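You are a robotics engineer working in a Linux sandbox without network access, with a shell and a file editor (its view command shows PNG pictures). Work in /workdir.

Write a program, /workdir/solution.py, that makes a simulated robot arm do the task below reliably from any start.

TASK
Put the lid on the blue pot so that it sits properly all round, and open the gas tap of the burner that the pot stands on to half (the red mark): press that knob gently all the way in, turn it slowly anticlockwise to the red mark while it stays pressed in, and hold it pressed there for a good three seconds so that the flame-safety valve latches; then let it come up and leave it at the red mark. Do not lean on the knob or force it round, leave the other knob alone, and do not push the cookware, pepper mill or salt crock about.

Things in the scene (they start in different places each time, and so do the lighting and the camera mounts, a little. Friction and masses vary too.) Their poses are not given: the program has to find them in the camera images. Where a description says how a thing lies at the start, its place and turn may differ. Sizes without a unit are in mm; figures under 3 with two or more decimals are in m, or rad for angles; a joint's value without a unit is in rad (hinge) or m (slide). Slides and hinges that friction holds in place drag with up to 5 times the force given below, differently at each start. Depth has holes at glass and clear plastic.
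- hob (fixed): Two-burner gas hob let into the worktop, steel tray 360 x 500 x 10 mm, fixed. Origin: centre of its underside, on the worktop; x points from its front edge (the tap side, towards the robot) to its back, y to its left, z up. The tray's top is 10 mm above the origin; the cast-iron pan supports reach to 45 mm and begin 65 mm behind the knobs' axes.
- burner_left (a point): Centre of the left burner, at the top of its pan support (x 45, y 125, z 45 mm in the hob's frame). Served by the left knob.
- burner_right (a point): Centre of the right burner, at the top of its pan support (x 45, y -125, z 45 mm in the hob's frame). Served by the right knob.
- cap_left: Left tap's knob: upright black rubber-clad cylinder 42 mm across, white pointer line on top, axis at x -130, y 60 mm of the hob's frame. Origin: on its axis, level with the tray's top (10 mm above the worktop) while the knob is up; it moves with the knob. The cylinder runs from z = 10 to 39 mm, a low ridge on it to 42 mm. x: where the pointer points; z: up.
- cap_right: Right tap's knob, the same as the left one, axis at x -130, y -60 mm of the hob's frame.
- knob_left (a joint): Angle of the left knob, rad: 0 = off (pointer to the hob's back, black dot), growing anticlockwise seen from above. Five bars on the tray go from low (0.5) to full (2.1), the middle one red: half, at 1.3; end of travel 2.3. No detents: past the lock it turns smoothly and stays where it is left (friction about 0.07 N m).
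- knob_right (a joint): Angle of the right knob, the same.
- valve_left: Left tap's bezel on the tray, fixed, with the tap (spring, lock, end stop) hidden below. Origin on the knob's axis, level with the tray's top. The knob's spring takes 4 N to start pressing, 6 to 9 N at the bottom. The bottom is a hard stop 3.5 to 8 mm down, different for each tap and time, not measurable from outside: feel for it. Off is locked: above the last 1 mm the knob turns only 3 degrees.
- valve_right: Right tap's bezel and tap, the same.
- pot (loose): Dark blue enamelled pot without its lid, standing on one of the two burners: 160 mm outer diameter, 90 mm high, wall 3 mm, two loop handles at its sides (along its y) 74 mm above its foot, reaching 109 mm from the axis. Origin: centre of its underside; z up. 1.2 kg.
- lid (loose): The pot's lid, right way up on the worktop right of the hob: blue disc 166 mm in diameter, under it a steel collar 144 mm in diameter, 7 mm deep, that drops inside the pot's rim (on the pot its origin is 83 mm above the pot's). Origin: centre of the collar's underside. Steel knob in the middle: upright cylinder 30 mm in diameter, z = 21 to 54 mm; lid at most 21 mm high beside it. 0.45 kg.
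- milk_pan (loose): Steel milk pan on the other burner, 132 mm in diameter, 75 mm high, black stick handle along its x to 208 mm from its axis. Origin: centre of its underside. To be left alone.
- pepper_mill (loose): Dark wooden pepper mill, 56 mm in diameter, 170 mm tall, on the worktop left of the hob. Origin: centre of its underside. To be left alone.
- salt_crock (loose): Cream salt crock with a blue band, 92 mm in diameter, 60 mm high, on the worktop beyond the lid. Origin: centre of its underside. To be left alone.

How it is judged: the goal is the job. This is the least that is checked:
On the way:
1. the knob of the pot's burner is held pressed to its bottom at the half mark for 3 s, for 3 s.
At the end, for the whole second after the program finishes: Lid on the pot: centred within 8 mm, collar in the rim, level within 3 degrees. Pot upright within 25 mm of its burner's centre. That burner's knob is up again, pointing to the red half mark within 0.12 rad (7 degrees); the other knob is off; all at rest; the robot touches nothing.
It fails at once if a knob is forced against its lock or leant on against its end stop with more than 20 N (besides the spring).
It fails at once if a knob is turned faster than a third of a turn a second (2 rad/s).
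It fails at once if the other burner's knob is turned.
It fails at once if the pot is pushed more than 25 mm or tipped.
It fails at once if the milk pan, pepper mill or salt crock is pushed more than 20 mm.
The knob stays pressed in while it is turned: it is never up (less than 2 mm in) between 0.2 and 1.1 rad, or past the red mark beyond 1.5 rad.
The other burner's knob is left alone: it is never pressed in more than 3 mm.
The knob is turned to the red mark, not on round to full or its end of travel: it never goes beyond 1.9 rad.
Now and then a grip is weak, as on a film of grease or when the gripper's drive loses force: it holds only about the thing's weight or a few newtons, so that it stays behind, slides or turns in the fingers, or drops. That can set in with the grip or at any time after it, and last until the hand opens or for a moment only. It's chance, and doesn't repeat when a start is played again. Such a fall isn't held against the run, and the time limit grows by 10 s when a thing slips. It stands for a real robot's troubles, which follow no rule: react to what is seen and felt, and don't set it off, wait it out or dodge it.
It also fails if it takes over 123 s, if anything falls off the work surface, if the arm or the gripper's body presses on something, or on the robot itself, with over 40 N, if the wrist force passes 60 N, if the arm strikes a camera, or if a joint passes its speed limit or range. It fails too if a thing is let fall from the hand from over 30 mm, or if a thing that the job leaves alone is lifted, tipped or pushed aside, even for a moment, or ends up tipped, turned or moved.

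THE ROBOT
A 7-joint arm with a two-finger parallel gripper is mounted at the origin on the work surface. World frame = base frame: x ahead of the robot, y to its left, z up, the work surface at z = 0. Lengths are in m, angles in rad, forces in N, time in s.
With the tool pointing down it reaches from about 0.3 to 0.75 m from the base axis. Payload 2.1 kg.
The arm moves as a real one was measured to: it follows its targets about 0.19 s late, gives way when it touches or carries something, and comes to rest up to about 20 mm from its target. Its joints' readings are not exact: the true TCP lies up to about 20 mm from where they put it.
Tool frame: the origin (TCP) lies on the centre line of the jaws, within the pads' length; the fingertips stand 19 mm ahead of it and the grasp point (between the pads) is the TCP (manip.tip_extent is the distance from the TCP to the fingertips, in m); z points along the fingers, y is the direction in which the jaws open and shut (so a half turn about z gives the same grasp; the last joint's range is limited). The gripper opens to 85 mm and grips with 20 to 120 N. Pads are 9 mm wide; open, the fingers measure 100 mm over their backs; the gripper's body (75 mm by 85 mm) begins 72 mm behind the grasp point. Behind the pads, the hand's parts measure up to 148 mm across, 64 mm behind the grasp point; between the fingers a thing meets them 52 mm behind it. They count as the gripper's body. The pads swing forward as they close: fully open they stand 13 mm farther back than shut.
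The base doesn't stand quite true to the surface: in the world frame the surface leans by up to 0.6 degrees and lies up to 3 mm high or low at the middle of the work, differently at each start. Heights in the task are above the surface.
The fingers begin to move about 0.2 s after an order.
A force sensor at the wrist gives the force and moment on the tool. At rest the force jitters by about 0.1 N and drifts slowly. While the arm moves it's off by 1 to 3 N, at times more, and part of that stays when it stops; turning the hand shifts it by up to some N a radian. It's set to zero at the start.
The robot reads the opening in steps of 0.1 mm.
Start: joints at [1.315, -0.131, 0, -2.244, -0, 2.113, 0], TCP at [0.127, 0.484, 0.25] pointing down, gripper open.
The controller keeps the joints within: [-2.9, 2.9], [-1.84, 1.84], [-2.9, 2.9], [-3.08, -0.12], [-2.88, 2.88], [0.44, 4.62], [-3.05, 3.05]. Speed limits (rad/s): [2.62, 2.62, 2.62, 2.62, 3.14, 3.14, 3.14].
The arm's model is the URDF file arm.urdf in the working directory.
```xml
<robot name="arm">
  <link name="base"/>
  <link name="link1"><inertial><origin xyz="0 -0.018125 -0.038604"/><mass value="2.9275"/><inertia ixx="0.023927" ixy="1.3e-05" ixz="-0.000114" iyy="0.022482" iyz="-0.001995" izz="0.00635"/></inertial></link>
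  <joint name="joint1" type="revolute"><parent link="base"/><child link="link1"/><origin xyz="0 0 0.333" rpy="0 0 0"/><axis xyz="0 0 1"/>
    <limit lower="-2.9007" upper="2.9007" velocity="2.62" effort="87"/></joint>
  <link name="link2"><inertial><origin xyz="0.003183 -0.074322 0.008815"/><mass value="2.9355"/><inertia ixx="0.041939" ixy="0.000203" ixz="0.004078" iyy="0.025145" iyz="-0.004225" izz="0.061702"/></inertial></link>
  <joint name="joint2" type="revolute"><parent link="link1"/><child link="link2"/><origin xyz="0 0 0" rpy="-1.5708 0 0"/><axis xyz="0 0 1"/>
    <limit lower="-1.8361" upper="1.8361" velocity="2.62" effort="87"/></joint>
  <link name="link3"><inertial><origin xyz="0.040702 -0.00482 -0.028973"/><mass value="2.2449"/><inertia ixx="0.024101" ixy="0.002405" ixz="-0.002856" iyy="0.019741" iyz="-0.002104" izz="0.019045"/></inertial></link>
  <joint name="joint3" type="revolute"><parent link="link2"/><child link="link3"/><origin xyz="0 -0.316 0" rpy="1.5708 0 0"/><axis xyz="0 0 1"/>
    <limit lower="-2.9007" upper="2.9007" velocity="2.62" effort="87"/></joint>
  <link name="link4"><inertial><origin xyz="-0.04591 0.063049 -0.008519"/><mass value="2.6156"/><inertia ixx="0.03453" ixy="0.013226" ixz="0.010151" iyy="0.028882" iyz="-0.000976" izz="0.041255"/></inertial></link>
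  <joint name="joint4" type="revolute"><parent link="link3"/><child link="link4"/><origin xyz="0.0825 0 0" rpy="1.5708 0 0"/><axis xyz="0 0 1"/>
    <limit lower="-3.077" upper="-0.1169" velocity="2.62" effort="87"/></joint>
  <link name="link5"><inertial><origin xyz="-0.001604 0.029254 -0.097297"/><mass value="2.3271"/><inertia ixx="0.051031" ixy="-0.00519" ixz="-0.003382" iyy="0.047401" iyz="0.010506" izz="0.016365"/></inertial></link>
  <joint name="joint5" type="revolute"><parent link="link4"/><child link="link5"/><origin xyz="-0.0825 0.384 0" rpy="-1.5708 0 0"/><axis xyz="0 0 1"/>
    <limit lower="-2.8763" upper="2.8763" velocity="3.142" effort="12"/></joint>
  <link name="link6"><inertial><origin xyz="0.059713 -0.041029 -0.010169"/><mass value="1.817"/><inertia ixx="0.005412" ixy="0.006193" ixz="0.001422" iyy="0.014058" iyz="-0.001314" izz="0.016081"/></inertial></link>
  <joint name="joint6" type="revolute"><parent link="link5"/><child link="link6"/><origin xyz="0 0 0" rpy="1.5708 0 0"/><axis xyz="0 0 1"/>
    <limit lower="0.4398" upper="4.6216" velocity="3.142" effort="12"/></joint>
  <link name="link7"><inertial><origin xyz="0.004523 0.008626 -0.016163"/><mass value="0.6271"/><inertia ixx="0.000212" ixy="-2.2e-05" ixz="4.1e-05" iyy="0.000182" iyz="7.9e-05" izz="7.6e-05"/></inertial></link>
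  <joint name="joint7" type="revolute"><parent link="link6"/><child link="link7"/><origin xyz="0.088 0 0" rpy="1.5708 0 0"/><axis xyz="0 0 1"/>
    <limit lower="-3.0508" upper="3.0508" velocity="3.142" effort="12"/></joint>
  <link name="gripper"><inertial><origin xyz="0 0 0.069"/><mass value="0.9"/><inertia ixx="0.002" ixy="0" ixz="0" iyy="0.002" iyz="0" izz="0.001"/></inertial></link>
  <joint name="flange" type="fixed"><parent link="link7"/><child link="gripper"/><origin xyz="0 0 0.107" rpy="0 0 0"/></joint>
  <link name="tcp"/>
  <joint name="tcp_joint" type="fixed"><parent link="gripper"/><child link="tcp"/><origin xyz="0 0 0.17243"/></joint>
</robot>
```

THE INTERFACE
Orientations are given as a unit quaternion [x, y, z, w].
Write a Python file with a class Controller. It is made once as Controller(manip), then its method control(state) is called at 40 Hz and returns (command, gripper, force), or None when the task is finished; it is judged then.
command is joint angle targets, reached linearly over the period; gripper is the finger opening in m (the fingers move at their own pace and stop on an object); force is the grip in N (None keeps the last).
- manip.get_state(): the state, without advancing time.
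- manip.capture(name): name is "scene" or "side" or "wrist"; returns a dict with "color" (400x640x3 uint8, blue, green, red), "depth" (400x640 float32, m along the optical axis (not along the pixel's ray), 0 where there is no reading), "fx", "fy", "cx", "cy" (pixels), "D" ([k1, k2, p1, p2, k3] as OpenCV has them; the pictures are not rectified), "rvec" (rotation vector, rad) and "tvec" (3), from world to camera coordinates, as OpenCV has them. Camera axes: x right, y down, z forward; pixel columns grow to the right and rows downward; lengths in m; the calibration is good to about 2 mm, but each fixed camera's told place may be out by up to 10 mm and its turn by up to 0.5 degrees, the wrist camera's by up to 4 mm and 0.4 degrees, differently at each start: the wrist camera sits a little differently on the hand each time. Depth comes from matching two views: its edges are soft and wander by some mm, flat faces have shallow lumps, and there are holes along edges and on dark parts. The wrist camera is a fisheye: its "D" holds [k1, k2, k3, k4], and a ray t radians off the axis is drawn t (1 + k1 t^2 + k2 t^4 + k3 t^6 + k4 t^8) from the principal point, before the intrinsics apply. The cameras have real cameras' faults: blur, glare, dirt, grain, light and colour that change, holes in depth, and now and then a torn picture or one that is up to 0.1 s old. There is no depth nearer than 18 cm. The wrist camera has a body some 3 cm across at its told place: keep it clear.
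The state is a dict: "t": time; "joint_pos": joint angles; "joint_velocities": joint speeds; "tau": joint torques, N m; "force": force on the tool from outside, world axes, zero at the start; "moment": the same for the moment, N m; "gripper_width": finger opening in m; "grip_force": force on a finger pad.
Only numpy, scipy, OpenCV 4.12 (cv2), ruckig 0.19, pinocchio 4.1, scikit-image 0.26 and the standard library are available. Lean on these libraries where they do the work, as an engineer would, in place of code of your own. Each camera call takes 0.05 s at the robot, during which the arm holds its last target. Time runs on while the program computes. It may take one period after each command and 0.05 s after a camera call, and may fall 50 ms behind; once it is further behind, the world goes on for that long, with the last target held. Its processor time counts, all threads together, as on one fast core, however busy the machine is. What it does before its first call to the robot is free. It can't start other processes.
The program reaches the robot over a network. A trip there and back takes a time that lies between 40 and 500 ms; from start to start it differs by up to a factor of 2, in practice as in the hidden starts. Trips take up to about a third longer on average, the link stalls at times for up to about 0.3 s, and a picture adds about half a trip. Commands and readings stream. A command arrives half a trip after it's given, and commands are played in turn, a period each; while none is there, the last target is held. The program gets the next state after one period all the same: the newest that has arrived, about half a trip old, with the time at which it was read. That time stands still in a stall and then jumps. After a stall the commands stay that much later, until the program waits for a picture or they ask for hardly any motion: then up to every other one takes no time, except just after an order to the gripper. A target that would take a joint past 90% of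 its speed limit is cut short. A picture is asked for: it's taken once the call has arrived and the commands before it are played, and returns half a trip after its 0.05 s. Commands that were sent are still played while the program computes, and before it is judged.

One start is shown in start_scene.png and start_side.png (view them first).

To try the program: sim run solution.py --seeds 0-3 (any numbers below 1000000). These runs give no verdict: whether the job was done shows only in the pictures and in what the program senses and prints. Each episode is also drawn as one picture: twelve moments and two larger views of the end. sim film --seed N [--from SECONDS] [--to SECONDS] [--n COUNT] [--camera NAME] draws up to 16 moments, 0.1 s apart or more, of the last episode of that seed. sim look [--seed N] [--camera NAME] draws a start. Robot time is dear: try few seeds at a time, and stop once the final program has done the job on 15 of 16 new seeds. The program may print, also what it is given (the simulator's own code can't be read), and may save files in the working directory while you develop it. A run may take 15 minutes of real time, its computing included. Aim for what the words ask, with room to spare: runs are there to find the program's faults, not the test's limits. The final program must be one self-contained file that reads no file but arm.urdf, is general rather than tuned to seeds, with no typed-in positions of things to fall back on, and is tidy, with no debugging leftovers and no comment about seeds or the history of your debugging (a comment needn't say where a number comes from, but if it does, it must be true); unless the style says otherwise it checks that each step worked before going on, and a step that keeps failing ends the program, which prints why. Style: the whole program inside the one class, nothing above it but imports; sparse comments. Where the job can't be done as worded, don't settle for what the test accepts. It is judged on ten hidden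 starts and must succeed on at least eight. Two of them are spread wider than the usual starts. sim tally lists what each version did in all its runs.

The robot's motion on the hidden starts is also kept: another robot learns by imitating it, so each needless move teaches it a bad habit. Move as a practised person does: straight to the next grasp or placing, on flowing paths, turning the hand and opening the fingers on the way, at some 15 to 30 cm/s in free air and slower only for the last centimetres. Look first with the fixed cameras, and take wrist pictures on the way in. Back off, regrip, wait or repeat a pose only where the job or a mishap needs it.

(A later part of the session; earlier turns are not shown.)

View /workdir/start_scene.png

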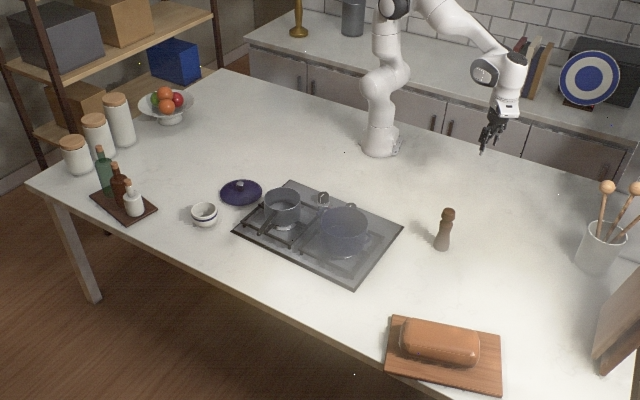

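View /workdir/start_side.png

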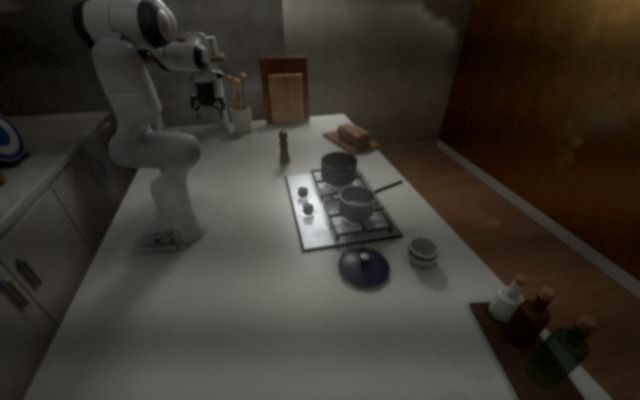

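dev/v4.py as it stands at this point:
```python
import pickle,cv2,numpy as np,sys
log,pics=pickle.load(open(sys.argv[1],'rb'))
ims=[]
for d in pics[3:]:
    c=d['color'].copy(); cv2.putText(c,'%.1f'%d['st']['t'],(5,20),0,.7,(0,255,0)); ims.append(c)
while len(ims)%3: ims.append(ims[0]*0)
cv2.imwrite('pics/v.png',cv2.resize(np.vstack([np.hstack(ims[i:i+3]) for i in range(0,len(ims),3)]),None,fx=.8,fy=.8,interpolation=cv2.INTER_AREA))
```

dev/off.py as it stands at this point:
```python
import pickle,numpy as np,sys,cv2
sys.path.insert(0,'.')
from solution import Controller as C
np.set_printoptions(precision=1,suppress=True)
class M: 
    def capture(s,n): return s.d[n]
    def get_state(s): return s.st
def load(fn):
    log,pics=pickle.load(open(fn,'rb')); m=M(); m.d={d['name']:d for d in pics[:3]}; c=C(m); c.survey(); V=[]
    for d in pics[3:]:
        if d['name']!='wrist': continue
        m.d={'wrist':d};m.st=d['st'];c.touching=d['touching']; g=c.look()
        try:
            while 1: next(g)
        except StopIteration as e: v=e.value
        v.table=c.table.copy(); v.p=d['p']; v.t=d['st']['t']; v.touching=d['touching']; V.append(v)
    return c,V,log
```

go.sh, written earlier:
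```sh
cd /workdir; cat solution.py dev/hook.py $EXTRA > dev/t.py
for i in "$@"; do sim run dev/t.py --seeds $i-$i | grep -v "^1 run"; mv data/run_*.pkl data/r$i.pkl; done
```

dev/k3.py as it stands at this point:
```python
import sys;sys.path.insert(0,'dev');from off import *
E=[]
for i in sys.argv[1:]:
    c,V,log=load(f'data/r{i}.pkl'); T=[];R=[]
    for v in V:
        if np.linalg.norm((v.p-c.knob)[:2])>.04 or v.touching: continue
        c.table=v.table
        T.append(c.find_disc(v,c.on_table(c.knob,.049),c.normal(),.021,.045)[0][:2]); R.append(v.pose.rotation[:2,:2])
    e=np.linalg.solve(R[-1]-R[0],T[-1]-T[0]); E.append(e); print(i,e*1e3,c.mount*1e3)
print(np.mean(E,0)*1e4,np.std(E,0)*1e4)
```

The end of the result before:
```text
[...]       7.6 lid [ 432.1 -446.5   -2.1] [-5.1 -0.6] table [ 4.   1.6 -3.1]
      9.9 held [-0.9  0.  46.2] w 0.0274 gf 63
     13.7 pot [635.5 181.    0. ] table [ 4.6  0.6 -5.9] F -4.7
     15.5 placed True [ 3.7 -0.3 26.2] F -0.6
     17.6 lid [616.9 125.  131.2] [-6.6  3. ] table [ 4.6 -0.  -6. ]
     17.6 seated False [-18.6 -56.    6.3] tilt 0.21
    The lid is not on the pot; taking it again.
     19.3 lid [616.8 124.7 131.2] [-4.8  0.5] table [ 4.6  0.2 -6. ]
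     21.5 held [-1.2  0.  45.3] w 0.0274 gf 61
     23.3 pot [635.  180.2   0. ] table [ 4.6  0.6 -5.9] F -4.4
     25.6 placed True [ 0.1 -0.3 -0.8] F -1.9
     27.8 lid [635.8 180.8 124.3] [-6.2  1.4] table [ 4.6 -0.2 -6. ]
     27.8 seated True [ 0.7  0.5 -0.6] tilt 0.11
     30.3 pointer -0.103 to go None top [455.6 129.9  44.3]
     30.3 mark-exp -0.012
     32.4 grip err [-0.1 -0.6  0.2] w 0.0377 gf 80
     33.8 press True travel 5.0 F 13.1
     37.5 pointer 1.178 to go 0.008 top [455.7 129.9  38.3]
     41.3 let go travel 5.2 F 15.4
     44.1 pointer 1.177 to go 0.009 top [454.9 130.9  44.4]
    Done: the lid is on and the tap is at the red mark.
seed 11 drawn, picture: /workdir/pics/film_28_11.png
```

```bash
cd /workdir; (cat dev/injA.py; echo 'COND=lambda s:np.linalg.norm((s.p-s.pot)[:2])<.275; KNOB=False') > dev/iB.py; EXTRA=dev/iB.py bash dev/go.sh 10; python dev/v4.py data/r10.pkl; sed -n 1,300p solution.py
```

View /workdir/pics/v.png

```text
seed 10: ran (44.94 s, 0.99 s of it while the program computed)
  peaks (forces smoothed over 0.04 s; joint_speed as a share of its limit): {'wrist_N': 16.8, 'joint_speed': 0.38}
  printed:
      0.0 survey pot [660. -78.   0.] lid [ 394.7 -415.3    0. ] knob [489.9  -3.4   0. ] yaw -0.07 mount [-1.8  2.3  0. ]
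      7.3 lid [ 394.  -426.6   -1. ] [9.6 0.8] table [-11.7   1.9   4.4]
      9.5 held [-0.8  0.  46. ] w 0.0274 gf 63
     12.6 placed False [-69.1 -91.1  49.4] F 0.2
    The lid slipped out of the fingers.
     14.6 lid [ 534.3 -237.5   22.7] [ -69.  -315.9] table [-11.7   1.    5.5]
     14.6 seated False [-125.7 -159.5 -103.1] tilt 18.62
    The lid is not on the pot; taking it again.
     16.9 lid [ 534.6 -237.1   22. ] [ -66.7 -318. ] table [-12.8   1.2   5.7]
     19.1 held [-0.7  0.  45.8] w 0.0275 gf 61
     22.0 pot [658.  -91.4   0. ] table [-11.4   0.9   5.5] F -3.7
     24.3 placed True [ 0.8 -0.1  0.7] F -0.7
     26.4 lid [659.3 -92.2 126.6] [10.1  0.6] table [-11.6   0.5   6.3]
     26.4 seated True [ 1.3 -0.8 -0.1] tilt 0.10
     29.1 pointer -0.07 to go None top [486.6 -16.4  48.6]
     29.1 mark-exp -0.015
     31.4 grip err [ 0.7 -0.3  0.7] w 0.0378 gf 80
     33.0 press True travel 4.4 F 13.4
     36.6 pointer 1.218 to go -0.003 top [486.5 -16.4  42.6]
     40.4 let go travel 4.5 F 16.4
     43.2 pointer 1.215 to go 0.0 top [487.1 -15.2  48.5]
    Done: the lid is on and the tap is at the red mark.
seed 10 drawn, picture: /workdir/pics/film_29_10.png
from collections import deque
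from types import SimpleNamespace

import cv2
import numpy as np
import pinocchio as pin
import ruckig
from scipy.interpolate import BPoly, CubicSpline
from scipy.optimize import least_squares


class Controller:
    """Puts the lid on the pot, then opens that burner's tap to the red mark."""

    class Failure(Exception):
        pass

    DT = 0.025
    UP = np.array([0.0, 0.0, 1.0])
    TRIES = 4

    # Arm model: joint reading offsets, servo springs and dampers, unmodelled weight, friction.
    OFFSET = np.array([0.0, -1.4, 1.6, -18.1, 14.8, -18.5, 1.3]) * 1e-3
    K_HAND, K_JOINT = np.diag([400, 400, 400, 15, 15, 15]), np.diag([40, 30, 50, 25, 35, 25, 10])
    B_HAND, B_JOINT = np.diag([37, 37, 37, 2, 2, 2]), np.diag([4, 6, 5, 5, 3, 2, 1])
    ROTOR = np.array([0.14, 0.37, 0.12, 0.12, 0.04, 0.04, 0.04])
    GRAVITY_ERROR = 0.043
    FRICTION, LOAD_FRICTION = np.array([0.78, 0.0, 0.72, 0.92, 0.67, 0.76, 0.43]), np.array([0, 0.025, 0, 0, 0, 0, 0])
    # Pixel midway between the open fingertips when the wrist camera sits as told.
    TIP_PIXEL, TIP_DEPTH = np.array([317.4, 255.0]), 0.17

    # Heights above the worktop; the lid's are above its own underside.
    TRAY, RIM, SEAT = 0.010, 0.135, 0.128
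    KNOB_TOP, KNOB_GRIP = 0.049, 0.048
    LID_TOP, LID_GRIP = 0.054, 0.045
    LID_PROFILE = ([0.02, 0.055, 0.06, 0.08], [0.0207, 0.0172, 0.0162, 0.0106])
    LID_WEIGHT = 4.4
    HOVER, CARRY, LOOKOUT = 0.07, 0.215, 0.235
    HALF, PRESS, HOLD = 1.3, 15.0, 3.8
    STROKE, SLIPPED = 0.006, 0.012
    OPEN = 0.07

    def __init__(self, manip):
        cv2.setNumThreads(1)
        self.manip = manip
        self.model = pin.buildModelFromUrdf("arm.urdf")
        self.data = self.model.createData()
        self.tcp, self.flange = self.model.getFrameId("tcp"), self.model.getFrameId("gripper")
        self.states = deque(maxlen=8)
        self.width, self.grip = 0.085, 60.0
        self.push, self.touching = 0.0, False
        self.p = self.table = self.mark = None
        self.tare = 0.0
        self.mount = np.zeros(3)
        self.job = self.run()

    def control(self, state):
        self.q = np.asarray(state["joint_pos"]) + self.OFFSET
        self.hand = self.fk(self.q)
        if not self.states or state["t"] > self.states[-1]["t"]:
            self.states.append(dict(state, z=self.hand.translation[2]))
        if self.p is None:
            self.p, self.R = self.hand.translation.copy(), self.hand.rotation.copy()
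            self.q_goal, self.q_ref = self.q.copy(), self.q.copy()
            self.v_ref, self.slide = np.zeros(7), np.zeros(7)
        try:
            next(self.job)
        except StopIteration:
            return None
        except self.Failure as why:
            print("Stopped:", why)
            return None
        return self.servo(), self.width, self.grip

    # ---- The job

    def run(self):
        self.survey()
        yield from self.put_lid_on()
        yield from self.open_tap()
        print("Done: the lid is on and the tap is at the red mark.")

    def put_lid_on(self):
        side = (self.pot - self.lid)[:2]
        yaw = np.clip(np.arctan2(side[1], side[0]) - np.pi / 2, -0.9, 0.3)
        hover = self.lid + (self.LID_GRIP + self.HOVER) * self.UP
        bow = [np.array([hover[0], self.p[1] / 2, 0.28]), np.array([hover[0], hover[1], 0.28])]
        yield from self.move(bow + [hover], self.down(yaw))
        lid = yield from self.look_for_lid(self.lid)
        for _ in range(self.TRIES + 1):
            held = yield from self.pick_lid(lid, yaw)
            placed = held is not None and (yield from self.place_lid(held, yaw))
            if not placed:
                print("The lid slipped out of the fingers.")
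            self.width, self.push = self.OPEN, 0.0
            yield from self.wait(0.4)
            self.touching = False
            lookout = self.on_table(self.p, self.LOOKOUT)
            yield from self.move([lookout], self.down(yaw))
            lid = yield from self.look_for_lid(lookout)
            if self.seated(lid):
                return
            print("The lid is not on the pot; taking it again.")
        raise self.Failure("the lid could not be seated on the pot")

    def look_for_lid(self, near):
        for attempt in range(3):
            view = yield from self.look()
            lid = self.find_lid(view, near)
            if lid is not None and lid.axis[2] < 0.7:
                raise self.Failure("the lid stands too steeply to be taken by its knob")
            if lid is not None:
                return lid
            if attempt < 2:
                yield from self.move([self.p + 0.06 * self.UP])
        raise self.Failure("no lid lying knob up is to be seen")

    def pick_lid(self, lid, yaw):
        """Grips the lid's knob; returns the lid's origin in the hand's frame, or None."""
        R = self.down(yaw, lid.axis)
        grasp = lid.origin + self.LID_GRIP * lid.axis
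        if np.linalg.norm((grasp - self.p)[:2]) > 0.045 or lid.axis[2] < 0.99:
            hover = grasp + self.HOVER * lid.axis
            over = np.r_[hover[:2], max(hover[2], self.p[2])]
            yield from self.move([over, over, hover], R)
            lid = yield from self.look_for_lid(grasp)
            R = self.down(yaw, lid.axis)
            grasp = lid.origin + self.LID_GRIP * lid.axis
        self.width = 0.06
        above = grasp + 0.8 * ((self.p - grasp) @ lid.axis) * lid.axis
        yield from self.move([above, above, grasp], R, speed=0.15, gentle=0.012)
        if not (yield from self.close(0.030)):
            return None
        offset = self.hand.actInv(lid.origin)
        offset[1] = 0.0
        return pin.SE3(self.hand.rotation.T @ R, offset)

    def place_lid(self, held, yaw):
        """Carries the lid to the pot and sets it down; False if it is lost on the way."""
        def lost():
            return self.states[-1]["gripper_width"] < 0.02

        level = self.down(yaw, self.normal())
        R = level @ held.rotation.T
        # From beside the pot the wrist camera sees its wall past the lid.
        beside = self.on_table(self.pot + 0.115 * level[:, 1], self.CARRY)
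        self.push = -self.LID_WEIGHT
        tilt = np.linalg.norm(np.cross(self.R[:, 2], R[:, 2]))
        if tilt > 0.1 and not (yield from self.move([self.p + (0.03 + 0.1 * tilt) * self.UP], R, abort=lost)):
            return False
        top = np.r_[self.p[:2], max(beside[2] + 0.005, self.p[2])]
        if not (yield from self.move([top, top + 0.1 * (beside - top), beside], R, abort=lost)):
            return False
        for _ in range(3):
            view = yield from self.look()
            if lost():
                return False
            pot = self.find_pot(view)
            if pot is not None:
                break
        else:
            raise self.Failure("the pot's wall is not to be seen")
        self.pot = pot
        loaded = self.force()
        seat = self.on_table(pot, self.SEAT) - R @ held.translation
        above = np.r_[seat[:2], self.p[2]]

        def landed():
            return self.force() > loaded + 2.5

        def stop():
            return lost() or (self.hand.translation[2] < above[2] - 0.015 and self.force() > loaded + 9)

        yield from self.move([above, above, seat], speed=0.16, gentle=0.025, abort=stop)
        self.push, self.touching = 0.0, True
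        yield from self.move([self.p - 0.012 * self.UP], speed=0.015, abort=lambda: lost() or landed())
        return not lost()

    def seated(self, lid):
        error = lid.origin - self.on_table(self.pot, self.SEAT)
        tilt = np.linalg.norm(np.cross(lid.axis, self.normal()))
        return np.linalg.norm(error[:2]) < 0.008 and abs(error[2]) < 0.003 and tilt < np.radians(1.5)

    def open_tap(self):
        hover = self.on_table(self.knob, self.KNOB_GRIP + self.HOVER)
        over = np.r_[hover[:2], self.p[2]]
        self.yaw, self.grip = self.hob_yaw - self.HALF / 2, 80.0
        yield from self.move([over, over, hover], self.down(self.yaw, self.normal()))
        view = yield from self.look_for_knob()
        off = self.find_pointer(view, self.knob)
        if off is not None and abs(self.wrap(off - self.hob_yaw)) < 0.2:
            self.hob_yaw = off
        self.mark = self.find_mark(view, self.knob, self.hob_yaw + self.HALF)
        turn = self.HALF
        for _ in range(self.TRIES):
            latched = yield from self.work_knob(turn)
            yield from self.let_go(latched)
            for _ in range(3):
                view = yield from self.look_for_knob()
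                turn = self.left_to_turn(view, self.knob)
                if turn is not None:
                    break
            else:
                raise self.Failure("the knob's pointer cannot be read")
            if latched and abs(turn) < 0.08 and self.knob_is_up(view):
                return
            print("The tap is not latched at the red mark; taking the knob again.")
        raise self.Failure("the tap could not be latched at the red mark")

    def look_for_knob(self):
        for _ in range(3):
            view = yield from self.look()
            top, match = self.find_disc(view, self.on_table(self.knob, self.KNOB_TOP), self.normal(), 0.021, 0.045)
            if match > 0.5:
                self.knob = top
                return view
        raise self.Failure("the knob is not to be seen")

    def work_knob(self, turn):
        """Grips, presses, turns and holds the knob; False if the grip gives way."""
        axis = self.normal()
        self.yaw = min(self.yaw, self.hob_yaw + 0.85 - turn)
        grasp = self.on_table(self.knob, self.KNOB_GRIP)
        above = grasp + 0.8 * (self.p[2] - grasp[2]) * axis
        yield from self.move([above, above, grasp], self.down(self.yaw, axis), speed=0.15, gentle=0.012)
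        gripped = yield from self.close(0.042)
        self.rest, self.p = self.hand.translation.copy(), self.hand.translation.copy()
        self.touching = True
        if not gripped or not (yield from self.press()):
            return False
        for _ in range(3):
            if abs(turn) > 0.05:
                if self.yaw + turn > self.hob_yaw + 1.05:
                    return False
                self.yaw += turn
                R = self.down(self.yaw, axis)
                if not (yield from self.move([self.p], R, spin=0.55, abort=self.slipped, each=self.lean)):
                    return False
            view = yield from self.look(each=self.lean)
            turn = self.left_to_turn(view, self.knob - self.STROKE * axis)
            if turn is None or abs(turn) <= 0.05:
                return (yield from self.hold())
        return False

    def press(self):
        """Builds up a push well above the spring's, until the knob goes no further."""
        for t in np.arange(0, 5.0, self.DT):
            share = min(t / 1.2, 1.0)
            self.p = self.rest - self.STROKE * share * self.normal()
            if share < 1.0:
                self.push = (self.PRESS - 0.5) * share
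            elif t > 1.7:
                self.lean()
            yield
            if self.slipped():
                return False
            if share == 1.0 and self.at_bottom(self.PRESS - 2.5):
                return True
        return False

    def hold(self):
        since = self.states[-1]["t"]
        deadline = since + 3 * self.HOLD
        while not self.slipped() and self.states[-1]["t"] < deadline:
            if not self.at_bottom(self.PRESS - 4):
                since = self.states[-1]["t"]
            if self.states[-1]["t"] > since + self.HOLD:
                return True
            self.lean()
            yield
        return False

    def lean(self):
        error = self.PRESS - (self.force() - self.tare)
        self.push = np.clip(self.push + 0.7 * self.DT * np.clip(error, -4, 4), self.PRESS - 6, self.PRESS + 6)

    def travel(self):
        return self.rest[2] - self.hand.translation[2]

    def at_bottom(self, force):
        still = np.ptp([s["z"] for s in self.states]) < 0.0003
        return still and self.force() - self.tare > force

    def slipped(self):
        """The hand has sunk further than any knob goes."""
        return self.travel() > self.SLIPPED

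    def let_go(self, gripping):
        if not gripping:
            self.width = self.OPEN
        start, push = self.p.copy(), self.push
        for share in np.linspace(0, 1, 28 if gripping else 4):
            self.p, self.push = start + share * (self.rest - start), (1 - share) * push
            yield
        self.width = self.OPEN
        yield from self.wait(0.4)
        self.touching = False
        yield from self.move([self.on_table(self.knob, self.KNOB_GRIP + self.HOVER)], speed=0.18)

    def close(self, size):
```

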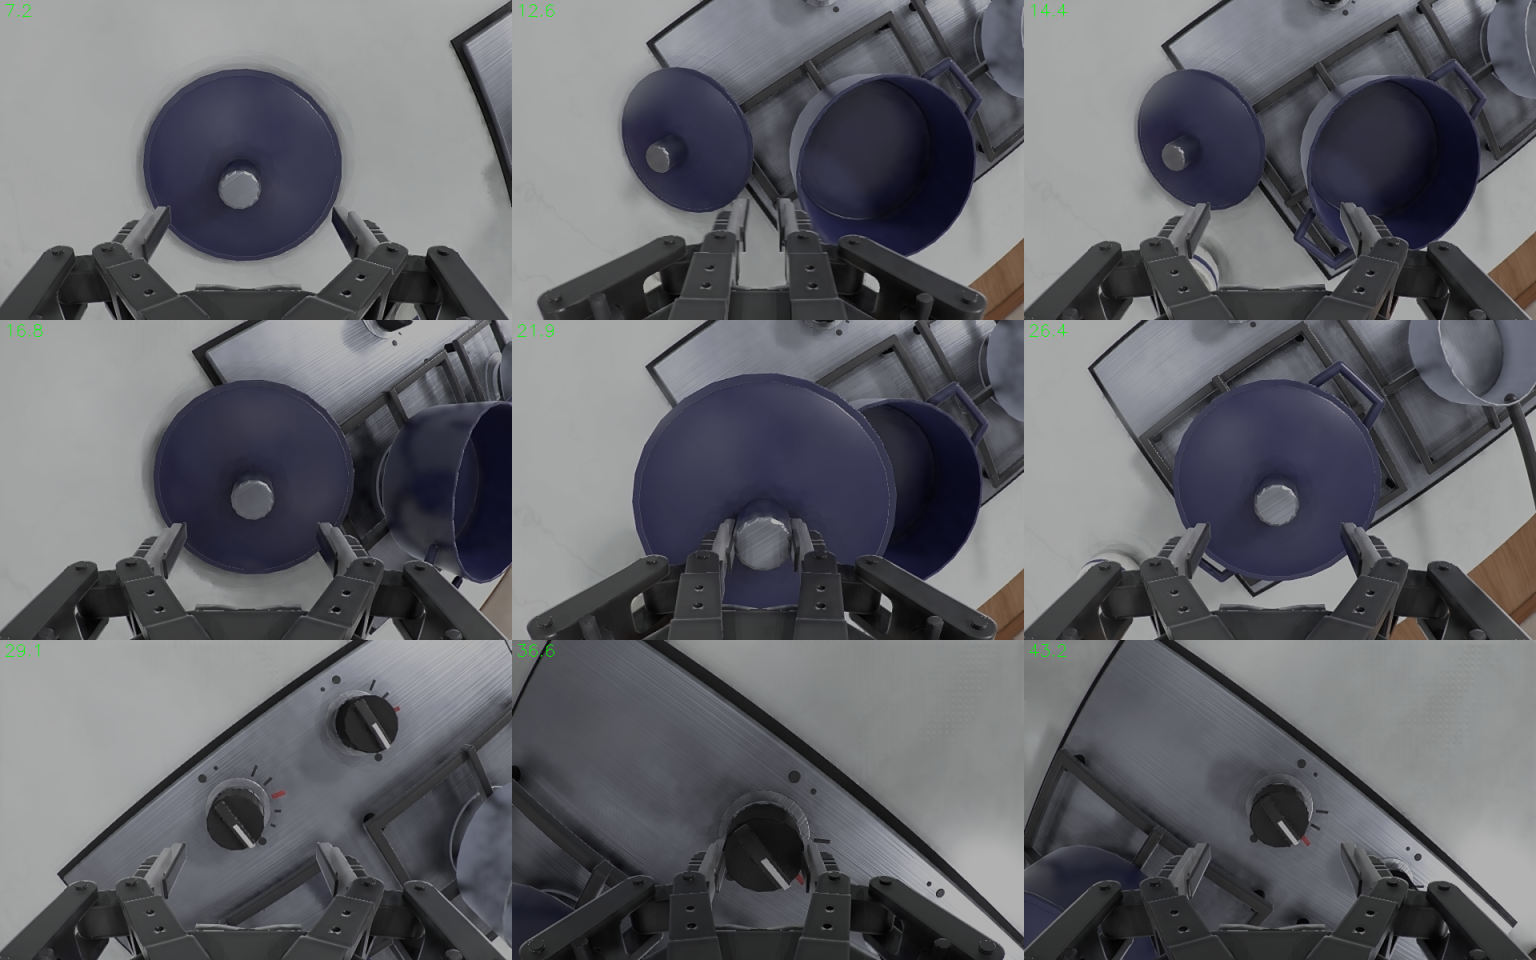

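```bash
cd /workdir; cat > dev/mg.py <<'E'
import sys;sys.path.insert(0,'dev');from off import *
import solution
for i in range(12):
    c,V,log=load(f'data/r{i}.pkl'); pics=pickle.load(open(f'data/r{i}.pkl','rb'))[1]
    s=' | '.join(' '.join('%.1f'%m for _,m in c.find_things(d)) for d in pics[1:3])
    for v in V:
        if abs(np.linalg.norm((v.p-c.pot)[:2])-.115)<.03 and v.p[2]<.225 and v.p[2]>.2:
            c.table=v.table; p=c.find_pot(v); P=v.points[::2,::2].reshape(-1,3);h=c.above(P,c.table);r=np.linalg.norm(P[:,:2]-p[:2],axis=1);w=(h>.07)&(h<.128)&(r<.115)
            s+='  pot n %d in %.2f'%(w.sum(),(abs(r[w]-.0775)<.0025).mean())
    print(i,s)
E
python dev/mg.py; sed -n 300,420p solution.py; awk 'length>120' solution.py
```

```text
0 3.2 1.9 1.9 | 2.0 2.2 1.4  pot n 2931 in 0.84
1 2.7 1.8 2.0 | 2.4 2.2 1.4  pot n 2998 in 0.84
2 3.0 1.8 1.9 | 2.0 2.4 1.3  pot n 2835 in 0.88
3 2.3 2.0 2.0 | 2.3 2.3 1.6  pot n 2781 in 0.86
4 3.1 1.6 1.9 | 2.4 2.1 1.5  pot n 2601 in 0.83
5 2.0 2.1 2.0 | 3.0 1.9 1.6  pot n 2460 in 0.86
6 2.0 2.3 1.9 | 2.4 1.8 1.5  pot n 2862 in 0.85
7 2.8 1.7 1.9 | 2.1 2.4 1.4  pot n 2825 in 0.86
8 2.4 2.1 2.0 | 1.9 2.0 1.5  pot n 3122 in 0.86
9 2.5 2.2 1.9 | 2.2 2.2 1.5  pot n 2617 in 0.80
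10 2.8 1.7 1.9 | 2.5 2.4 1.3  pot n 3416 in 0.79  pot n 2600 in 0.79
11 2.1 2.1 1.9 | 2.6 2.0 1.5  pot n 2609 in 0.87  pot n 2681 in 0.87
    def close(self, size):
        """Shuts the fingers; True if they grip a thing of that size firmly."""
        yield from self.wait(0.1)
        self.width = 0.0
        for _ in range(int(2.5 / self.DT)):
            yield
            widths = [s["gripper_width"] for s in self.states]
            if widths[-1] > size + 0.008:
                self.tare = self.force()
            elif widths[-1] < size - 0.009:
                return False
            elif np.ptp(widths[-5:]) < 0.0005 and self.states[-1]["grip_force"] > 0.4 * self.grip:
                return True
            elif np.ptp(widths) < 0.0005:
                return False
        return False

    # ---- Motion

    def fk(self, q):
        pin.framesForwardKinematics(self.model, self.data, q)
        return self.data.oMf[self.tcp].copy()

    def jacobian(self, q, frame):
        return pin.computeFrameJacobian(self.model, self.data, q, frame, pin.LOCAL_WORLD_ALIGNED).copy()

    def ik(self, q):
        q, free = q.copy(), [0, 1, 3, 4, 5, 6]
        for _ in range(3):
            pose = self.fk(q)
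            error = np.r_[self.p - pose.translation, pin.log3(self.R @ pose.rotation.T)]
            J = self.jacobian(q, self.tcp)[:, free]
            q[free] += np.clip(np.linalg.solve(J.T @ J + 1e-4 * np.eye(6), J.T @ error), -0.015, 0.015)
            q = np.clip(q, self.model.lowerPositionLimit + 0.1, self.model.upperPositionLimit - 0.1)
            q[3] = min(q[3], -0.6)
        return q

    def servo(self):
        """Joint targets that make the soft arm follow the wanted pose and push down as asked."""
        self.q_goal = self.ik(self.q_goal)
        accel = 400 * (self.q_goal - self.q_ref) - 36 * self.v_ref
        self.v_ref = self.v_ref + accel * self.DT
        self.q_ref = self.q_ref + self.v_ref * self.DT
        wanted = self.v_ref / 0.005
        if not self.touching:
            wanted = wanted + np.clip((self.q_ref - self.q) / 0.0007, -1, 1)
        self.slide += 0.35 * (np.clip(wanted, -1, 1) - self.slide)

        J = self.jacobian(self.q_ref, self.flange)
        inertia = pin.crba(self.model, self.data, self.q_ref)
        inertia = np.triu(inertia) + np.triu(inertia, 1).T + np.diag(self.ROTOR)
        gravity = pin.computeGeneralizedGravity(self.model, self.data, self.q_ref)
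        torque = self.GRAVITY_ERROR * gravity + inertia @ accel
        torque += (self.FRICTION + self.LOAD_FRICTION * abs(gravity)) * self.slide
        torque += (J.T @ self.B_HAND @ J + self.B_JOINT) @ self.v_ref
        torque -= self.push * self.jacobian(self.q_ref, self.tcp)[2]
        return self.q_ref - self.OFFSET + np.linalg.solve(J.T @ self.K_HAND @ J + self.K_JOINT, torque)

    def move(self, points, R=None, speed=0.28, gentle=0.0, spin=1.0, abort=None, each=None):
        """Follows a Bezier curve, slowly for its last `gentle` metres; False if aborted."""
        u = np.linspace(0, 1, 200)
        curve = BPoly(np.array([self.p, *points])[:, None], [0, 1])(u)
        arc = np.r_[0, np.cumsum(np.linalg.norm(np.diff(curve, axis=0), axis=1) + 1e-9)]
        start = self.R
        turn = np.zeros(3) if R is None else pin.log3(R @ start.T)
        path = CubicSpline(arc, curve)
        distance = self.profile(arc[-1], speed, gentle) if arc[-1] > 1e-4 else np.zeros(1)
        angle = np.linalg.norm(turn)
        steps = max(len(distance), int((angle / spin + 0.4) / self.DT) if angle > 0.05 else 1)
        distance = np.interp(np.linspace(0, 1, steps), np.linspace(0, 1, len(distance)), distance)
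        rate = np.minimum(np.minimum(np.arange(steps), np.arange(steps)[::-1]) + 1, 16)
        for s, share in zip(distance, np.cumsum(rate) / rate.sum()):
            if abort and abort():
                return False
            self.p, self.R = path(s), pin.exp3(share * turn) @ start
            if each:
                each()
            yield
        return True

    def profile(self, length, speed, gentle):
        slow = 0.04
        stages = [(length, 0.0, speed)]
        if 0 < gentle < length - 0.01:
            stages = [(length - gentle, slow, speed), (length, 0.0, slow)]
        planner, request, result = ruckig.Ruckig(1, self.DT), ruckig.InputParameter(1), ruckig.OutputParameter(1)
        request.max_acceleration, request.max_jerk = [0.7], [5.0]
        distance = []
        for target, final, limit in stages:
            request.target_position, request.target_velocity, request.max_velocity = [target], [final], [limit]
            status = ruckig.Result.Working
            while status == ruckig.Result.Working:
                status = planner.update(request, result)
                result.pass_to_input(request)
                distance.append(result.new_position[0])
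        return np.array(distance)

    def wait(self, seconds, each=None):
        for _ in range(round(seconds / self.DT)):
            if each:
                each()
            yield

    def force(self):
        return np.mean([s["force"][2] for s in self.states])

    @staticmethod
    def down(yaw, axis=(0.0, 0.0, 1.0)):
        z = -np.asarray(axis)
        y = np.cross(z, [np.cos(yaw), np.sin(yaw), 0.0])
        y /= np.linalg.norm(y)
        return np.column_stack([np.cross(y, z), y, z])

    @staticmethod
    def wrap(angle):
        return (angle + np.pi) % (2 * np.pi) - np.pi

    # ---- Fixed cameras

    def survey(self):
        """Rough places of the lid, the pot and the pot's knob."""
```

```bash
cd /workdir; sim run solution.py --seeds 100-103; sim run solution.py --seeds 104-107
cat > dev/ends.py <<'E'
import cv2,glob,sys,numpy as np,os
ims=[]
for s in sys.argv[1:]:
    f=max(glob.glob(f'pics/film_*_{s}.png'),key=os.path.getmtime); im=cv2.imread(f)[675:]
    w=im[100:400,130:470]; sd=cv2.resize(im[90:340,790:1073],(340,300),interpolation=cv2.INTER_CUBIC)
    t=np.hstack([w,sd]); t=np.clip(t*(110/max(t.mean(),1)),0,255).astype(np.uint8); cv2.putText(t,s,(5,25),0,.8,(0,255,0),2); ims.append(t)
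cv2.imwrite('pics/v.png',np.vstack([np.hstack(ims[i:i+2]) for i in range(0,len(ims),2)]))
E
python dev/ends.py 100 101 102 103 104 105 106 107
```

View /workdir/pics/v.png

```text
seed 100: ran (38.25 s, 1.38 s of it while the program computed)
  peaks (forces smoothed over 0.04 s; joint_speed as a share of its limit): {'wrist_N': 15.36, 'joint_speed': 0.44}
  printed:
    Done: the lid is on and the tap is at the red mark.
seed 101: ran (34.18 s, 2.24 s of it while the program computed)
  peaks (forces smoothed over 0.04 s; joint_speed as a share of its limit): {'wrist_N': 16.31, 'joint_speed': 0.4}
  printed:
    Done: the lid is on and the tap is at the red mark.
seed 102: ran (34.94 s, 1.43 s of it while the program computed)
  peaks (forces smoothed over 0.04 s; joint_speed as a share of its limit): {'wrist_N': 17.76, 'joint_speed': 0.37}
  printed:
    Done: the lid is on and the tap is at the red mark.
seed 103: ran (35.93 s, 1.67 s of it while the program computed)
  peaks (forces smoothed over 0.04 s; joint_speed as a share of its limit): {'wrist_N': 16.71, 'joint_speed': 0.39}
  printed:
    Done: the lid is on and the tap is at the red mark.
seed 100 drawn, picture: /workdir/pics/film_33_100.png
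seed 101 drawn, picture: /workdir/pics/film_33_101.png
seed 102 drawn, picture: /workdir/pics/film_33_102.png
seed 103 drawn, picture: /workdir/pics/film_33_103.png
4 run
seed 104: ran (34.14 s, 1.47 s of it while the program computed)
  peaks (forces smoothed over 0.04 s; joint_speed as a share of its limit): {'wrist_N': 16.36, 'joint_speed': 0.44}
  printed:
    Done: the lid is on and the tap is at the red mark.
seed 105: ran (40.57 s, 1.33 s of it while the program computed)
  peaks (forces smoothed over 0.04 s; joint_speed as a share of its limit): {'wrist_N': 15.32, 'joint_speed': 0.38}
  printed:
    The lid slipped out of the fingers.
    The lid is not on the pot; taking it again.
    Done: the lid is on and the tap is at the red mark.
seed 106: ran (35.9 s, 1.45 s of it while the program computed)
  peaks (forces smoothed over 0.04 s; joint_speed as a share of its limit): {'wrist_N': 17.74, 'joint_speed': 0.43}
  printed:
    Done: the lid is on and the tap is at the red mark.
seed 107: ran (33.87 s, 0.82 s of it while the program computed)
  peaks (forces smoothed over 0.04 s; joint_speed as a share of its limit): {'wrist_N': 15.24, 'joint_speed': 0.38}
  printed:
    Done: the lid is on and the tap is at the red mark.
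seed 104 drawn, picture: /workdir/pics/film_37_104.png
seed 105 drawn, picture: /workdir/pics/film_37_105.png
seed 106 drawn, picture: /workdir/pics/film_37_106.png
seed 107 drawn, picture: /workdir/pics/film_37_107.png
4 run
```

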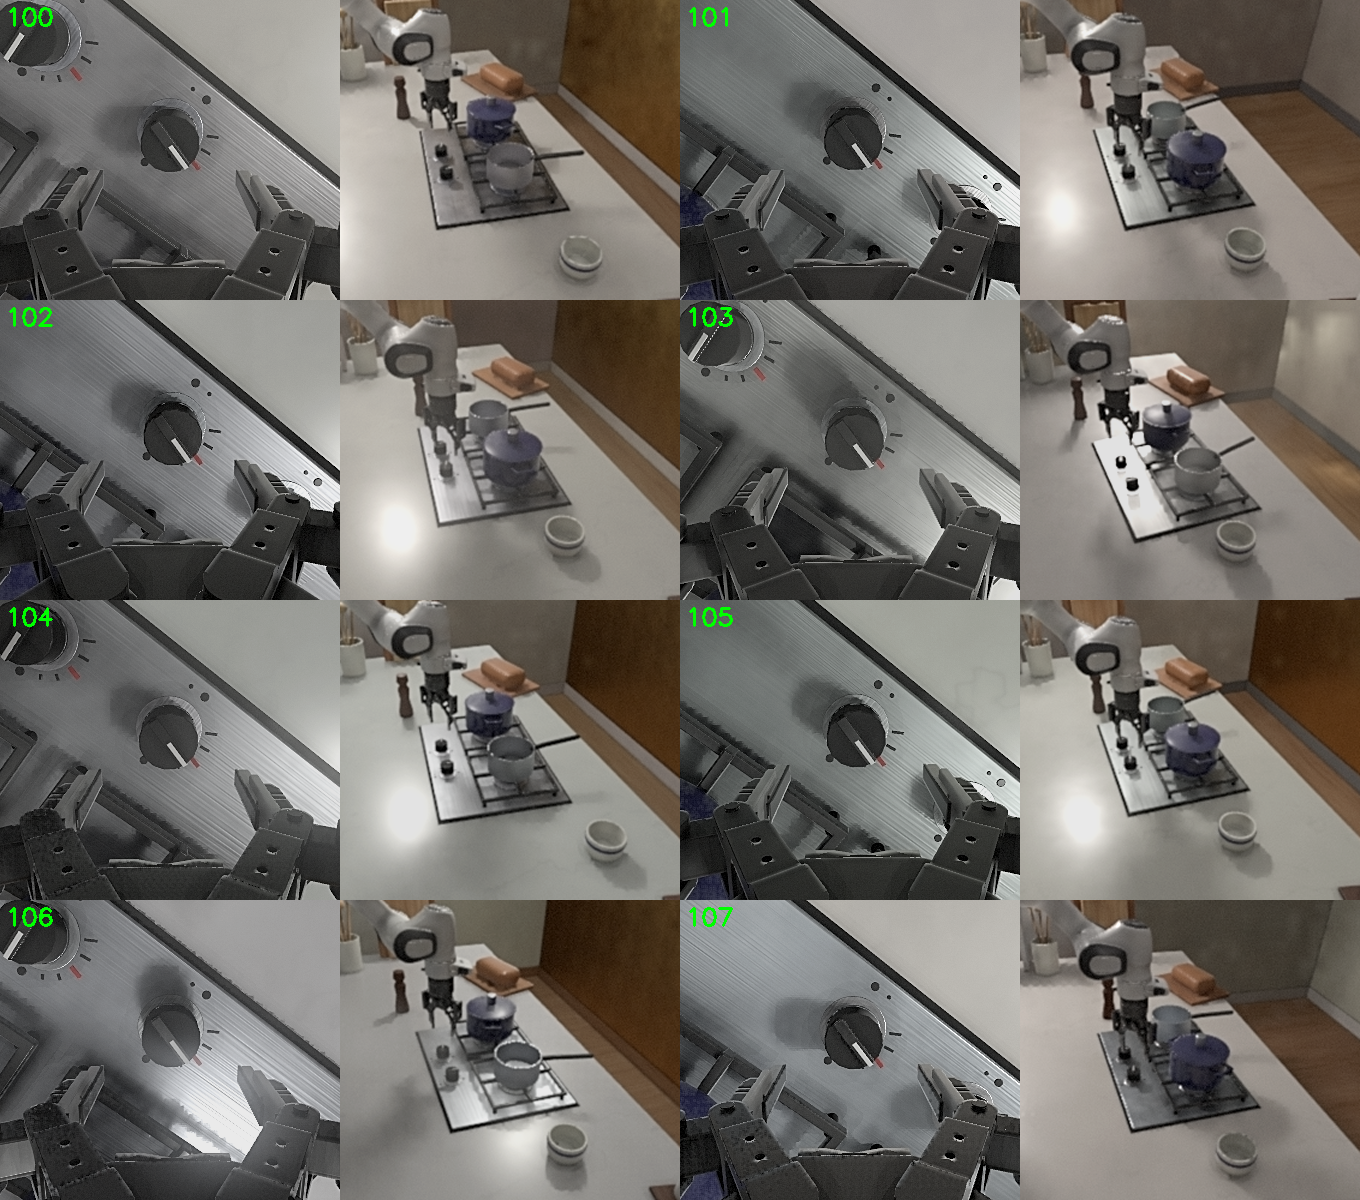

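```bash
cd /workdir; sim film --seed 105 --from 8 --to 19 --n 12 --camera side; sim run solution.py --seeds 108-111; sim run solution.py --seeds 112-115; python dev/ends.py 108 109 110 111 112 113 114 115; cp $(ls -t pics/part_*_105.png | head -1) pics/a.png
```

View /workdir/pics/a.png

View /workdir/pics/v.png

```text
picture: /workdir/pics/part_1_105.png
seed 108: ran (33.41 s, 1.82 s of it while the program computed)
  peaks (forces smoothed over 0.04 s; joint_speed as a share of its limit): {'wrist_N': 15.72, 'joint_speed': 0.39}
  printed:
    Done: the lid is on and the tap is at the red mark.
seed 109: ran (37.33 s, 1.27 s of it while the program computed)
  peaks (forces smoothed over 0.04 s; joint_speed as a share of its limit): {'wrist_N': 19.62, 'joint_speed': 0.42}
  printed:
    Done: the lid is on and the tap is at the red mark.
seed 110: ran (35.19 s, 1.6 s of it while the program computed)
  peaks (forces smoothed over 0.04 s; joint_speed as a share of its limit): {'wrist_N': 15.63, 'joint_speed': 0.43}
  printed:
    Done: the lid is on and the tap is at the red mark.
seed 111: ran (37.47 s, 1.46 s of it while the program computed)
  peaks (forces smoothed over 0.04 s; joint_speed as a share of its limit): {'wrist_N': 15.13, 'joint_speed': 0.38}
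  printed:
    Done: the lid is on and the tap is at the red mark.
seed 108 drawn, picture: /workdir/pics/film_41_108.png
seed 109 drawn, picture: /workdir/pics/film_41_109.png
seed 110 drawn, picture: /workdir/pics/film_41_110.png
seed 111 drawn, picture: /workdir/pics/film_41_111.png
4 run
seed 112: ran (35.95 s, 1.38 s of it while the program computed)
  peaks (forces smoothed over 0.04 s; joint_speed as a share of its limit): {'wrist_N': 17.98, 'joint_speed': 0.41}
  printed:
    Done: the lid is on and the tap is at the red mark.
seed 113: ran (34.98 s, 1.26 s of it while the program computed)
  peaks (forces smoothed over 0.04 s; joint_speed as a share of its limit): {'wrist_N': 17.74, 'joint_speed': 0.37}
  printed:
    Done: the lid is on and the tap is at the red mark.
seed 114: ran (33.87 s, 1.27 s of it while the program computed)
  peaks (forces smoothed over 0.04 s; joint_speed as a share of its limit): {'wrist_N': 17.0, 'joint_speed': 0.41}
  printed:
    Done: the lid is on and the tap is at the red mark.
seed 115: ran (33.72 s, 1.2 s of it while the program computed)
  peaks (forces smoothed over 0.04 s; joint_speed as a share of its limit): {'wrist_N': 17.85, 'joint_speed': 0.39}
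  printed:
    Done: the lid is on and the tap is at the red mark.
seed 112 drawn, picture: /workdir/pics/film_45_112.png
seed 113 drawn, picture: /workdir/pics/film_45_113.png
seed 114 drawn, picture: /workdir/pics/film_45_114.png
seed 115 drawn, picture: /workdir/pics/film_45_115.png
4 run
```

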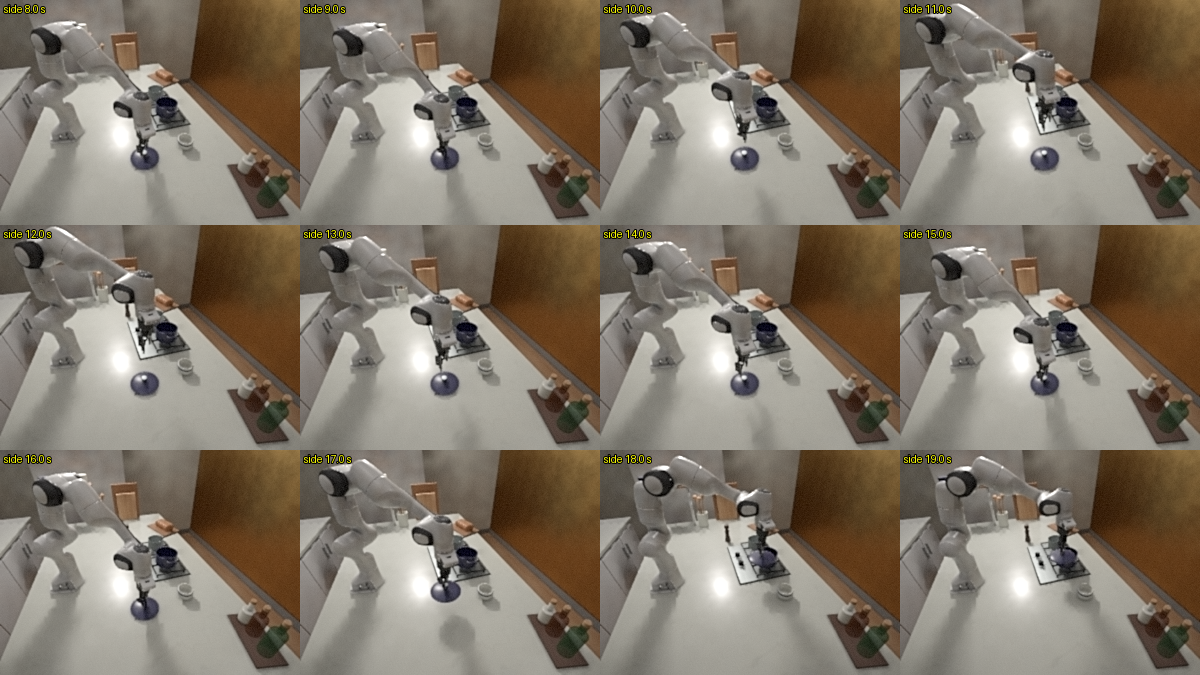

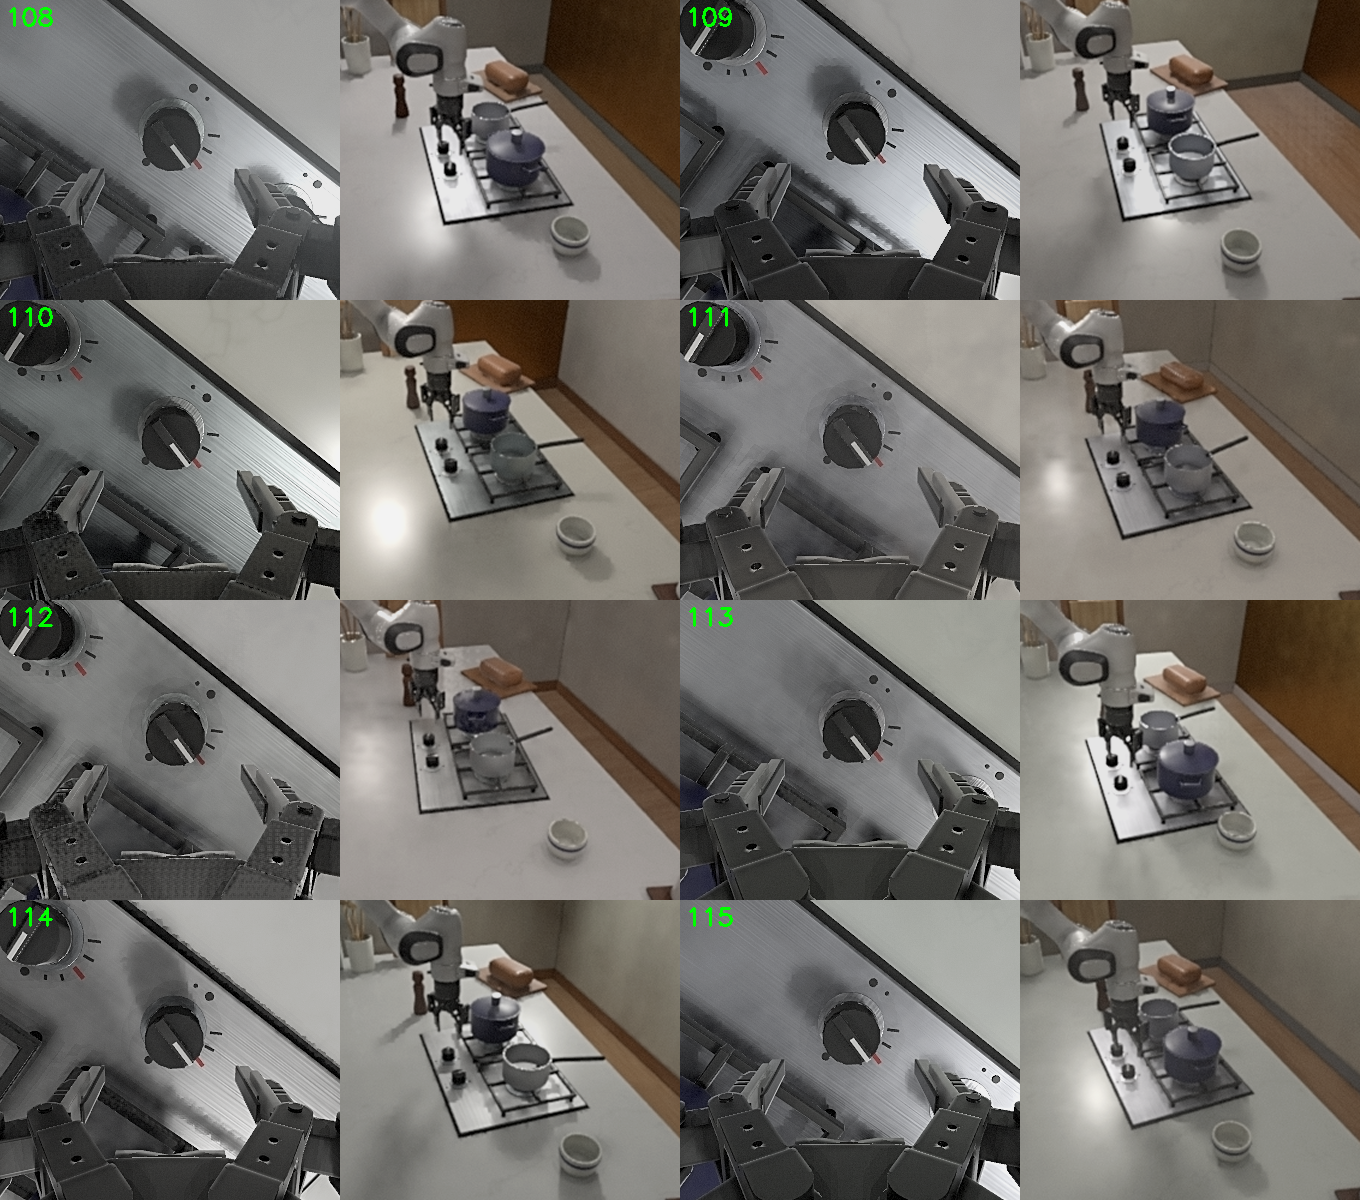

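```bash
cd /workdir; sim tally; grep -n -i -E "seed|debug|pickle|open\(" solution.py; grep -n "#" solution.py; wc -l solution.py
```

```text
versions 1-1: 1 runs
version 2, dev/grab.py: 8 runs, on seeds 0-7; peak wrist force 0 N, highest fall 0 mm, largest shift of a thing to be left alone 0 mm
version 3, dev/ex1.py: 3 runs, on seeds 0,4-5; peak wrist force 2 N, highest fall 0 mm, largest shift of a thing to be left alone 0 mm
version 4, dev/t.py: 6 runs, on seeds 0-3,5-6; peak wrist force 19 N, highest fall 0 mm, largest shift of a thing to be left alone 0 mm
version 5, dev/t.py: 4 runs, on seeds 4-5,7-8; peak wrist force 17 N, highest fall 0 mm, largest shift of a thing to be left alone 0 mm
version 6, dev/t.py: 1 runs, on seeds 9; peak wrist force 6 N, highest fall 0 mm, largest shift of a thing to be left alone 0 mm
version 7, dev/t.py: 1 runs, on seeds 10; peak wrist force 6 N, highest fall 24 mm, largest shift of a thing to be left alone 1 mm
version 8, dev/t.py: 1 runs, on seeds 9; peak wrist force 20 N, highest fall 0 mm, largest shift of a thing to be left alone 0 mm
version 9, dev/t.py: 1 runs, on seeds 10; peak wrist force 6 N, highest fall 18 mm, largest shift of a thing to be left alone 0 mm
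version 10, dev/t.py: 1 runs, on seeds 10; peak wrist force 17 N, highest fall 112 mm, largest shift of a thing to be left alone 0 mm
version 11, dev/t.py: 1 runs, on seeds 11; peak wrist force 16 N, highest fall 19 mm, largest shift of a thing to be left alone 1 mm
version 12, dev/t.py: 1 runs, on seeds 10; peak wrist force 17 N, highest fall 89 mm, largest shift of a thing to be left alone 0 mm
version 13, solution.py as it stands: 16 runs, on seeds 100-115; peak wrist force 20 N, highest fall 0 mm, largest shift of a thing to be left alone 0 mm
22:    # Arm model: joint reading offsets, servo springs and dampers, unmodelled weight, friction.
29:    # Pixel midway between the open fingertips when the wrist camera sits as told.
32:    # Heights above the worktop; the lid's are above its own underside.
75:    # ---- The job
145:        # From beside the pot the wrist camera sees its wall past the lid.
317:    # ---- Motion
417:    # ---- Fixed cameras
494:    # ---- Wrist camera
564:        # The top 6 mm of the side count too, so the outline is centred 3 mm down.
684 solution.py
```

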